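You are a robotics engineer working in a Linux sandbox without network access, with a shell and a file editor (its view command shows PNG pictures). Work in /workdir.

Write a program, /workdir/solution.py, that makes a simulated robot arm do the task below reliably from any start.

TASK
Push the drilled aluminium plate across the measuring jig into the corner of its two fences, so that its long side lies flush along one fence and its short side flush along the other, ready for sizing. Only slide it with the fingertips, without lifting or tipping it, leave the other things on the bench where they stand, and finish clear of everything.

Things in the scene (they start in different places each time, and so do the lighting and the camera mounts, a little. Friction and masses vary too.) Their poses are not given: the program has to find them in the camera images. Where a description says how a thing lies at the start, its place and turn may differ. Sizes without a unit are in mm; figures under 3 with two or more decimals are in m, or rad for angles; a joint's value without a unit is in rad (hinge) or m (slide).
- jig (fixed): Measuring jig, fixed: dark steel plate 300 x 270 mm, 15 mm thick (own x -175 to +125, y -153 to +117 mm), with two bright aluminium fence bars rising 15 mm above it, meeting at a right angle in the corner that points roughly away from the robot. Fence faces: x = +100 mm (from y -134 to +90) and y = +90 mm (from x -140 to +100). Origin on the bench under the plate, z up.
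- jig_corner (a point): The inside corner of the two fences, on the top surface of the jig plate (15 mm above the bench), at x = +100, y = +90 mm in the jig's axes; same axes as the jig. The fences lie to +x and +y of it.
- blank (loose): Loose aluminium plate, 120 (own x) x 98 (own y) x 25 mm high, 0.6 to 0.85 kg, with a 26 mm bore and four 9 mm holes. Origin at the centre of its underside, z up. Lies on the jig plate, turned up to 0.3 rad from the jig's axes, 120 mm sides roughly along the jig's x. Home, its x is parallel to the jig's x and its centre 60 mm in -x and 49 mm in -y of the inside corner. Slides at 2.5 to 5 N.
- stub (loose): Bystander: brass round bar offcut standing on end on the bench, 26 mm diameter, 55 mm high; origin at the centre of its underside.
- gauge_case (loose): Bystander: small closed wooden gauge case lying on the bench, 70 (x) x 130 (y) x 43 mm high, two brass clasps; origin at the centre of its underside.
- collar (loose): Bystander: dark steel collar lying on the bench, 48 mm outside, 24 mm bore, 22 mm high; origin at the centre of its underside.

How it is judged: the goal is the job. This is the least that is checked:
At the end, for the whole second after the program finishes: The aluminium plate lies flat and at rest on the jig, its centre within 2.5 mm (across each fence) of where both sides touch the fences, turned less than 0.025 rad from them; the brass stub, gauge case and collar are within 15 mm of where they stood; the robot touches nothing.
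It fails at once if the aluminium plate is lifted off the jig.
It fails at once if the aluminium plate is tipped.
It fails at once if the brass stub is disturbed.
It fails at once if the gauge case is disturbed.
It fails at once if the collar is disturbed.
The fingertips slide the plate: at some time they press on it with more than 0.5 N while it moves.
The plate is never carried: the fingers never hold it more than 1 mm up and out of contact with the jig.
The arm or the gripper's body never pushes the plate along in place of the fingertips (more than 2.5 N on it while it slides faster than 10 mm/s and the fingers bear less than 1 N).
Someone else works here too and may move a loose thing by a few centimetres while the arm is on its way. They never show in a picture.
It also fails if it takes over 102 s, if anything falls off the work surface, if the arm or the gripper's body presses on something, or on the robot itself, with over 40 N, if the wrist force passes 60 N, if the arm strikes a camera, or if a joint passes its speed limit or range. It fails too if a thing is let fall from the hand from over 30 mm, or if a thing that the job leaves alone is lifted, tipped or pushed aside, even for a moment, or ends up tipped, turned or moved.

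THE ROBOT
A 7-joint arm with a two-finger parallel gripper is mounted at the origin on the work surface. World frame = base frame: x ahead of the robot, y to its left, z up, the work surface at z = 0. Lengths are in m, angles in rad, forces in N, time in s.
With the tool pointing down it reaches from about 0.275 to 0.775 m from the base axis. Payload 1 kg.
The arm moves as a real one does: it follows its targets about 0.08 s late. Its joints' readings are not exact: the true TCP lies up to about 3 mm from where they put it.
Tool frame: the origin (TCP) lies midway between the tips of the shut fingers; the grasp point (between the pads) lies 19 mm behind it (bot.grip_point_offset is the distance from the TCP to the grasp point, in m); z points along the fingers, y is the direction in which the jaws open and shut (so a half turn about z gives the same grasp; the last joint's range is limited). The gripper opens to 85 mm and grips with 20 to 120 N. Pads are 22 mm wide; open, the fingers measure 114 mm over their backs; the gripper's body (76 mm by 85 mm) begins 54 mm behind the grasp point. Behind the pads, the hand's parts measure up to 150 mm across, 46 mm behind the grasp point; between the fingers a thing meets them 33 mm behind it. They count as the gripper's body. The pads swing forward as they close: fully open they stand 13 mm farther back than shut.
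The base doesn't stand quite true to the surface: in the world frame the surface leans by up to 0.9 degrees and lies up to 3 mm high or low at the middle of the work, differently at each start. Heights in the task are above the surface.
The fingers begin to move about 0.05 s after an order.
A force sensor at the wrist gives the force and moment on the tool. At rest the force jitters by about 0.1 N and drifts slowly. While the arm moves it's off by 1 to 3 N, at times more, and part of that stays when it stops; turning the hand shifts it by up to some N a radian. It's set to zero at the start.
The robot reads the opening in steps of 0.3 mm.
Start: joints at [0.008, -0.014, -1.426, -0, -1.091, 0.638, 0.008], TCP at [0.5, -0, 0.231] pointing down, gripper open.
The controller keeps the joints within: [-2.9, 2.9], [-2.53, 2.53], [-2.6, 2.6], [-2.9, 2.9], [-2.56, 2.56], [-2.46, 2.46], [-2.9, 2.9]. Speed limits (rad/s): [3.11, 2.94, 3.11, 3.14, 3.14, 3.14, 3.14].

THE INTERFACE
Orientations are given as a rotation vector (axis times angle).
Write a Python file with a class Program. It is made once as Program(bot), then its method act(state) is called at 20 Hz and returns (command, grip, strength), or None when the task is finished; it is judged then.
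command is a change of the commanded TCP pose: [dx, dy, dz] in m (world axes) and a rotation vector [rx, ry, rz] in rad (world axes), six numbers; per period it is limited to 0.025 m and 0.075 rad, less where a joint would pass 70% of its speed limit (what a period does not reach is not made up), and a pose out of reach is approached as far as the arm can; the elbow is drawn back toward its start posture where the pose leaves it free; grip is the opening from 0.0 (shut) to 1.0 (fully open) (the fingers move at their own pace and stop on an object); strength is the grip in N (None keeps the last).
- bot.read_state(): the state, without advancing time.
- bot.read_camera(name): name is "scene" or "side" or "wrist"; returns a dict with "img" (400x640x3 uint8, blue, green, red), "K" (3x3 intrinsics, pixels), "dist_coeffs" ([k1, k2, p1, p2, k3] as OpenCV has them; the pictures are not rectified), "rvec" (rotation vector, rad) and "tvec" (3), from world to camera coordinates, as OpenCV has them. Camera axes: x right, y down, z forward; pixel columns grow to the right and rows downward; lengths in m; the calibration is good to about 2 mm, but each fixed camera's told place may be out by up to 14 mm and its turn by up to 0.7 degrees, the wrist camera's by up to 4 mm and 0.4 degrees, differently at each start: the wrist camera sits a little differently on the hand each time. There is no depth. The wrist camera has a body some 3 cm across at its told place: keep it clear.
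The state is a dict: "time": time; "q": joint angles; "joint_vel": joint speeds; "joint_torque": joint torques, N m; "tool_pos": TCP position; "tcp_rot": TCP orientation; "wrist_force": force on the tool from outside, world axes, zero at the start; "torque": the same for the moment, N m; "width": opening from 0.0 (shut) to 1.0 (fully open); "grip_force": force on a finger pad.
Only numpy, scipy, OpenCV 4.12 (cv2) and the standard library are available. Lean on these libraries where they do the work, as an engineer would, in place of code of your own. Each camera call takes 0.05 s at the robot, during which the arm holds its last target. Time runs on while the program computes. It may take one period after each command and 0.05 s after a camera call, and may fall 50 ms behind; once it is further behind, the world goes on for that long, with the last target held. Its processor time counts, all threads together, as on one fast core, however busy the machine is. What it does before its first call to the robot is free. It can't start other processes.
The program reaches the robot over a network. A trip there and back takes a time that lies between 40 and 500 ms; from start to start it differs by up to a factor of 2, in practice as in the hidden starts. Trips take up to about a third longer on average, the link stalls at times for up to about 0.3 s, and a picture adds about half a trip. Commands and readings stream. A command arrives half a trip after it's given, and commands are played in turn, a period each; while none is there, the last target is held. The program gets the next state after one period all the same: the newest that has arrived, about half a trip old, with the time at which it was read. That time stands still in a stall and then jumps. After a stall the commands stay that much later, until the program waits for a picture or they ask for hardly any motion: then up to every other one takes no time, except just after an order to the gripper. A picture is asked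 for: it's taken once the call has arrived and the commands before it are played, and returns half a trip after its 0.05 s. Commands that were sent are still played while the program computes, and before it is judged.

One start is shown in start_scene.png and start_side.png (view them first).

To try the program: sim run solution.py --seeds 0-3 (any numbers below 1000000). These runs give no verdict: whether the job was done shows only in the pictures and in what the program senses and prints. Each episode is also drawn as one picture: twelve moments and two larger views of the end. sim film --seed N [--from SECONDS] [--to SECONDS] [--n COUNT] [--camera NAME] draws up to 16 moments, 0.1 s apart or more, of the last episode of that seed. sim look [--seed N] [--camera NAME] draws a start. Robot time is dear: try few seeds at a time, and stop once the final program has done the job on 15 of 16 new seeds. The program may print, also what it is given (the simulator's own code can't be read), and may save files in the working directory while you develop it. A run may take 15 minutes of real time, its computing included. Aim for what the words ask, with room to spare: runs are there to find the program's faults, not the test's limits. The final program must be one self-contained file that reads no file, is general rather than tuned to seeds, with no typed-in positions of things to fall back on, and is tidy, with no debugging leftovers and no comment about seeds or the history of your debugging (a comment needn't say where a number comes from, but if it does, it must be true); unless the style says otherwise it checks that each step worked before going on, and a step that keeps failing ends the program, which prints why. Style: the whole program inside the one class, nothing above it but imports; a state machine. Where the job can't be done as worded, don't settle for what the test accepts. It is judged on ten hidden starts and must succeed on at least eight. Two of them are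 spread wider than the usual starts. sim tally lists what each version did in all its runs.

View /workdir/start_scene.png

View /workdir/start_side.png

```bash
cd /workdir; ls -la; sim --help; nproc; python3 -c "import cv2,scipy;print(cv2.__version__,scipy.__version__)"
```

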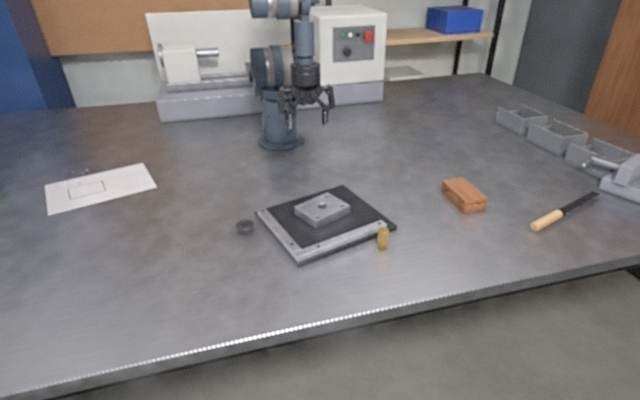

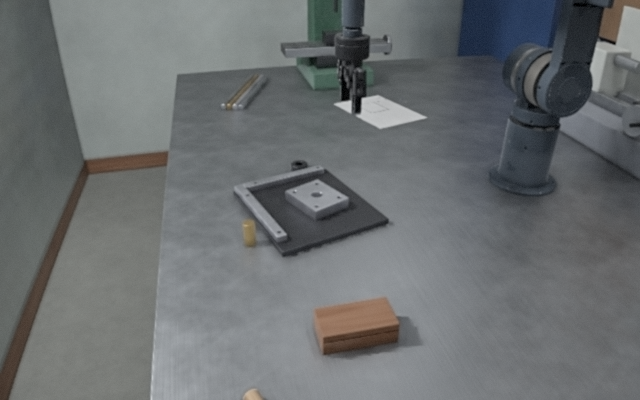

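```text
total 620
drwxr-xr-x  3 agent agent   4096 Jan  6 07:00 .
drwxr-xr-x 23 root  root    4096 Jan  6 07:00 ..
drwxr-xr-x  2 agent agent   4096 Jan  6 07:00 pics
-rw-r--r--  1 agent agent 316770 Jan  1  1970 start_scene.png
-rw-r--r--  1 agent agent 299035 Jan  1  1970 start_side.png
usage: sim [-h] {run,look,film,tally} ...

positional arguments:
  {run,look,film,tally}

options:
  -h, --help            show this help message and exit
4
4.12.0 1.16.1
```

```bash
cd /workdir; ls pics; for c in run look film tally; do sim $c --help; done; sim look --seed 1 --camera wrist; sim look --seed 2; ls pics
```

```text
usage: sim run [-h] [--seeds SEEDS] [--film] program

positional arguments:
  program

options:
  -h, --help     show this help message and exit
  --seeds SEEDS
  --film
usage: sim look [-h] [--seed SEED] [--camera CAMERA]

options:
  -h, --help       show this help message and exit
  --seed SEED
  --camera CAMERA
usage: sim film [-h] [--seed SEED] [--from START] [--to STOP] [--n N]
                [--camera CAMERA]

options:
  -h, --help       show this help message and exit
  --seed SEED
  --from START
  --to STOP
  --n N
  --camera CAMERA
usage: sim tally [-h] [program]

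positional arguments:
  program

options:
  -h, --help  show this help message and exit
picture: /workdir/pics/look_1.png
picture: /workdir/pics/look_2.png
look_1.png
look_2.png
```

View /workdir/pics/look_1.png

View /workdir/pics/look_2.png

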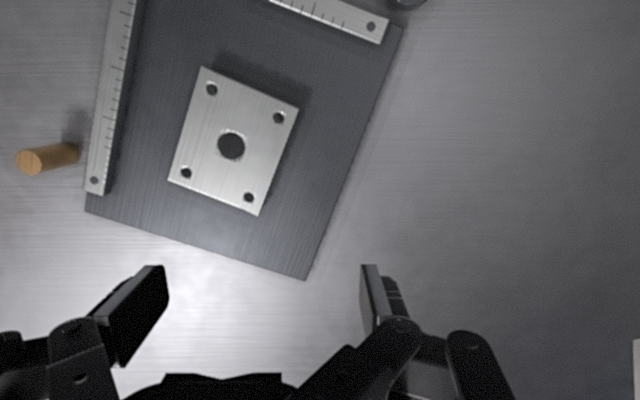

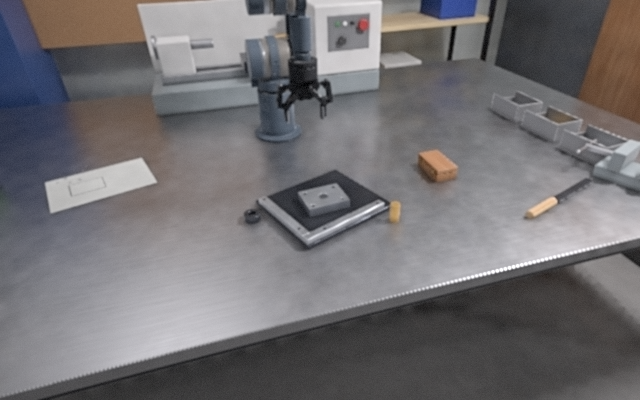

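```bash
cd /workdir; mkdir -p data; cat > grab.py <<'E'
import numpy as np, pickle, time, cv2
from scipy.spatial.transform import Rotation as R
class Program:
    def __init__(s,bot):
        s.bot=bot; s.g=s.run(); s.rec=[]
        print([a for a in dir(bot) if not a.startswith('_')], bot.grip_point_offset)
    def snap(s,names):
        for n in names:
            c=s.bot.read_camera(n); s.rec.append((n,c,s.bot.read_state()))
    def move(s,d,r=(0,0,0),n=20,g=0.):
        for i in range(n): yield (list(np.array(d)/n)+list(np.array(r)/n),g,20)
        for i in range(16): yield ([0]*6,g,20)
    def run(s):
        print(s.st)
        s.snap(['scene','side','wrist'])
        c=s.rec[-1][1]; Rc=R.from_rotvec(c['rvec']).as_matrix(); Rt=R.from_rotvec(s.st['tcp_rot']).as_matrix()
        print(c['K'],c['dist_coeffs'],'cam pos',-Rc.T@c['tvec'],'\n',Rc.T,'\n',Rt)
        yield from s.move([0,0,.1]); s.snap(['wrist'])
        yield from s.move([-.06,0,-.05]); s.snap(['wrist'])
        print(s.st)
        pickle.dump(s.rec,open('data/g%d.pkl'%(time.time()*1000%1e9),'wb'))
    def act(s,st):
        s.st=st
        return next(s.g,None)
E
sim run grab.py --seeds 0-2; ls data pics
```

```text
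seed 0: ran (6.93 s)
  peaks (forces smoothed over 0.04 s; joint_speed as a share of its limit): {'wrist_N': 0.89, 'joint_speed': 0.11}
  printed:
    ['MotionError', 'grip_point_offset', 'read_camera', 'read_state'] 0.0187
    {'time': 0.0, 'q': array([ 7.59668293e-03, -1.37489018e-02, -1.42675013e+00,  6.02596530e-05,
           -1.09149223e+00,  6.38380807e-01,  7.61361662e-03]), 'joint_vel': array([-0.00214033, -0.00090337, -0.00214102, -0.00019558,  0.00105845,
            0.00290659,  0.00030433]), 'joint_torque': array([-2.47116760e-01, -3.56698009e+01,  3.65460818e+01, -1.10145949e+00,
            1.93809400e+00,  4.28202536e-03,  7.15916823e-03]), 'tool_pos': array([4.99670822e-01, 2.14221630e-05, 2.30692769e-01]), 'tcp_rot': array([-3.14154225e+00,  1.16649523e-05,  2.01376193e-03]), 'wrist_force': array([0., 0., 0.]), 'torque': array([-0.002476  , -0.00160157, -0.0037243 ]), 'grip_force': 0.0, 'width': 1.0004683840749413}
    [[331.27685281   0.         322.37558184]
     [  0.         331.27685281 197.60279656]
     [  0.           0.           1.        ]] [-0.00633517  0.          0.          0.          0.        ] cam pos [ 0.57942789 -0.02369366  0.37237892] 
     [[ 1.31274030e-03 -9.50723033e-01 -3.10038694e-01]
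     [-9.99998728e-01 -1.52877284e-03  4.53817273e-04]
     [-9.05433269e-04  3.10037704e-01 -9.50723831e-01]] 
     [[ 9.99999178e-01 -7.45814982e-06 -1.28202052e-03]
     [-7.39436096e-06 -9.99999999e-01  4.97612383e-05]
     [-1.28202089e-03 -4.97517177e-05 -9.99999177e-01]]
    {'time': 5.1, 'q': array([ 8.61278864e-03, -1.91344720e-01, -1.47451663e+00,  4.94433068e-05,
           -1.19443054e+00,  6.62158051e-01,  8.61989934e-03]), 'joint_vel': array([ 1.99615331e-03, -8.51423546e-05,  1.09059904e-02, -2.36055995e-03,
           -1.55739617e-03,  2.96938693e-03,  7.99339445e-04]), 'joint_torque': array([ 7.40550542, -2.06400696, 37.33870803, -1.86051594,  0.40917594,
           -1.45696198,  0.33588709]), 'tool_pos': array([4.39581216e-01, 6.83851468e-06, 2.82098444e-01]), 'tcp_rot': array([-3.14152813e+00, -1.07938715e-05, -2.87713041e-03]), 'wrist_force': array([-0.35577909,  0.02221789, -0.3058261 ]), 'torque': array([-0.00184028,  0.01148603,  0.00203195]), 'grip_force': 0.0, 'width': 0.0}
seed 1: ran (7.3 s)
  peaks (forces smoothed over 0.04 s; joint_speed as a share of its limit): {'wrist_N': 0.9, 'joint_speed': 0.1}
  printed:
    ['MotionError', 'grip_point_offset', 'read_camera', 'read_state'] 0.0187
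    {'time': 0.0, 'q': array([ 7.60227701e-03, -1.37476404e-02, -1.42676106e+00,  4.87253471e-05,
           -1.09149077e+00,  6.38407463e-01,  7.59577827e-03]), 'joint_vel': array([-0.00178431, -0.00011555,  0.00238106,  0.00176701,  0.00124505,
            0.00188471,  0.00088956]), 'joint_torque': array([-4.15342971e-02, -3.50979553e+01,  3.65376731e+01, -1.04493292e+00,
            2.00050121e+00, -1.77870893e-02,  7.14161420e-03]), 'tool_pos': array([4.99659216e-01, 1.92255147e-05, 2.30686888e-01]), 'tcp_rot': array([-3.14155388e+00, -2.22840901e-05,  2.07236922e-03]), 'wrist_force': array([0., 0., 0.]), 'torque': array([ 0.00367517, -0.00840863,  0.00248778]), 'grip_force': 0.0, 'width': 1.0004683840749413}
    [[331.27685281   0.         322.37558184]
     [  0.         331.27685281 197.60279656]
     [  0.           0.           1.        ]] [-0.00633517  0.          0.          0.          0.        ] cam pos [ 0.57942552 -0.0236911   0.3723792 ] 
     [[ 1.30954488e-03 -9.50721663e-01 -3.10042906e-01]
     [-9.99998735e-01 -1.52499317e-03  4.52520666e-04]
     [-9.03034516e-04  3.10041922e-01 -9.50722458e-01]] 
     [[ 9.99999130e-01  1.41615343e-05 -1.31932720e-03]
     [ 1.42117883e-05 -9.99999999e-01  3.80812506e-05]
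     [-1.31932666e-03 -3.80999674e-05 -9.99999129e-01]]
    {'time': 5.375, 'q': array([ 8.60608461e-03, -1.91366568e-01, -1.47519111e+00,  4.14425001e-05,
           -1.19443110e+00,  6.62164302e-01,  8.61147001e-03]), 'joint_vel': array([ 0.00081464,  0.00161748,  0.01672169, -0.00154751,  0.00112081,
           -0.00029911,  0.00173697]), 'joint_torque': array([ 7.5368637 , -4.06414552, 37.44330672, -1.77583324,  0.48198797,
           -1.44349531,  0.34156006]), 'tool_pos': array([ 4.39381051e-01, -1.20760618e-06,  2.81774217e-01]), 'tcp_rot': array([-3.14154227e+00, -9.92977163e-06, -1.84145137e-03]), 'wrist_force': array([ 0.0008497 ,  0.06805335, -0.19022367]), 'torque': array([ 0.0077936 ,  0.00097989, -0.00595966]), 'grip_force': 0.0, 'width': 0.0}
seed 2: ran (7.69 s)
  peaks (forces smoothed over 0.04 s; joint_speed as a share of its limit): {'wrist_N': 0.84, 'joint_speed': 0.11}
  printed:
    ['MotionError', 'grip_point_offset', 'read_camera', 'read_state'] 0.0187
    {'time': 0.0, 'q': array([ 7.61827433e-03, -1.37390507e-02, -1.42676784e+00,  6.01004617e-05,
           -1.09149908e+00,  6.38410504e-01,  7.60223502e-03]), 'joint_vel': array([ 0.00128604,  0.00070705,  0.00133996, -0.00161381,  0.0009189 ,
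            0.00060981,  0.00022054]), 'joint_torque': array([-2.96497316e-01, -3.58011537e+01,  2.89583201e+01, -1.11231145e+00,
            1.92742309e+00,  1.07850127e-02, -1.19127876e-03]), 'tool_pos': array([4.99651899e-01, 3.19988328e-05, 2.30678408e-01]), 'tcp_rot': array([-3.14154284e+00, -4.00890480e-05,  2.11446642e-03]), 'wrist_force': array([0., 0., 0.]), 'torque': array([ 0.00092558,  0.00482881, -0.00262995]), 'grip_force': 0.0, 'width': 1.0004683840749413}
    [[331.27685281   0.         322.37558184]
     [  0.         331.27685281 197.60279656]
     [  0.           0.           1.        ]] [-0.00633517  0.          0.          0.          0.        ] cam pos [ 0.57926667 -0.0236844   0.37193611] 
     [[ 1.31307627e-03 -9.50486642e-01 -3.10762642e-01]
     [-9.99998732e-01 -1.52808285e-03  4.48405666e-04]
     [-9.01074658e-04  3.10761659e-01 -9.50487443e-01]] 
     [[ 9.99999094e-01  2.54888229e-05 -1.34613250e-03]
     [ 2.55549245e-05 -9.99999998e-01  4.90875998e-05]
     [-1.34613124e-03 -4.91219556e-05 -9.99999093e-01]]
    {'time': 5.6667, 'q': array([ 8.58010671e-03, -1.91342621e-01, -1.47605235e+00,  6.42568804e-05,
           -1.19441639e+00,  6.62156718e-01,  8.61632652e-03]), 'joint_vel': array([ 0.00152993,  0.00180067,  0.01879749,  0.00277088, -0.00241918,
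            0.00021934, -0.00096647]), 'joint_torque': array([ 7.36883855, -7.36833688, 38.02477088, -1.89205903,  0.44430456,
           -1.37401428,  0.3559659 ]), 'tool_pos': array([ 4.39136022e-01, -5.09617737e-06,  2.81338514e-01]), 'tcp_rot': array([-3.14152831e+00,  2.84246031e-05, -4.85786167e-04]), 'wrist_force': array([ 0.11372963, -0.33108076, -0.11095499]), 'torque': array([-0.0015559 ,  0.009851  , -0.00298487]), 'grip_force': 0.0, 'width': 0.0}
seed 0 drawn, picture: /workdir/pics/film_3_0.png
seed 1 drawn, picture: /workdir/pics/film_3_1.png
seed 2 drawn, picture: /workdir/pics/film_3_2.png
3 run
data:
g218847260.pkl
g218847527.pkl
g218847571.pkl

pics:
film_3_0.png
film_3_1.png
film_3_2.png
look_1.png
look_2.png
```

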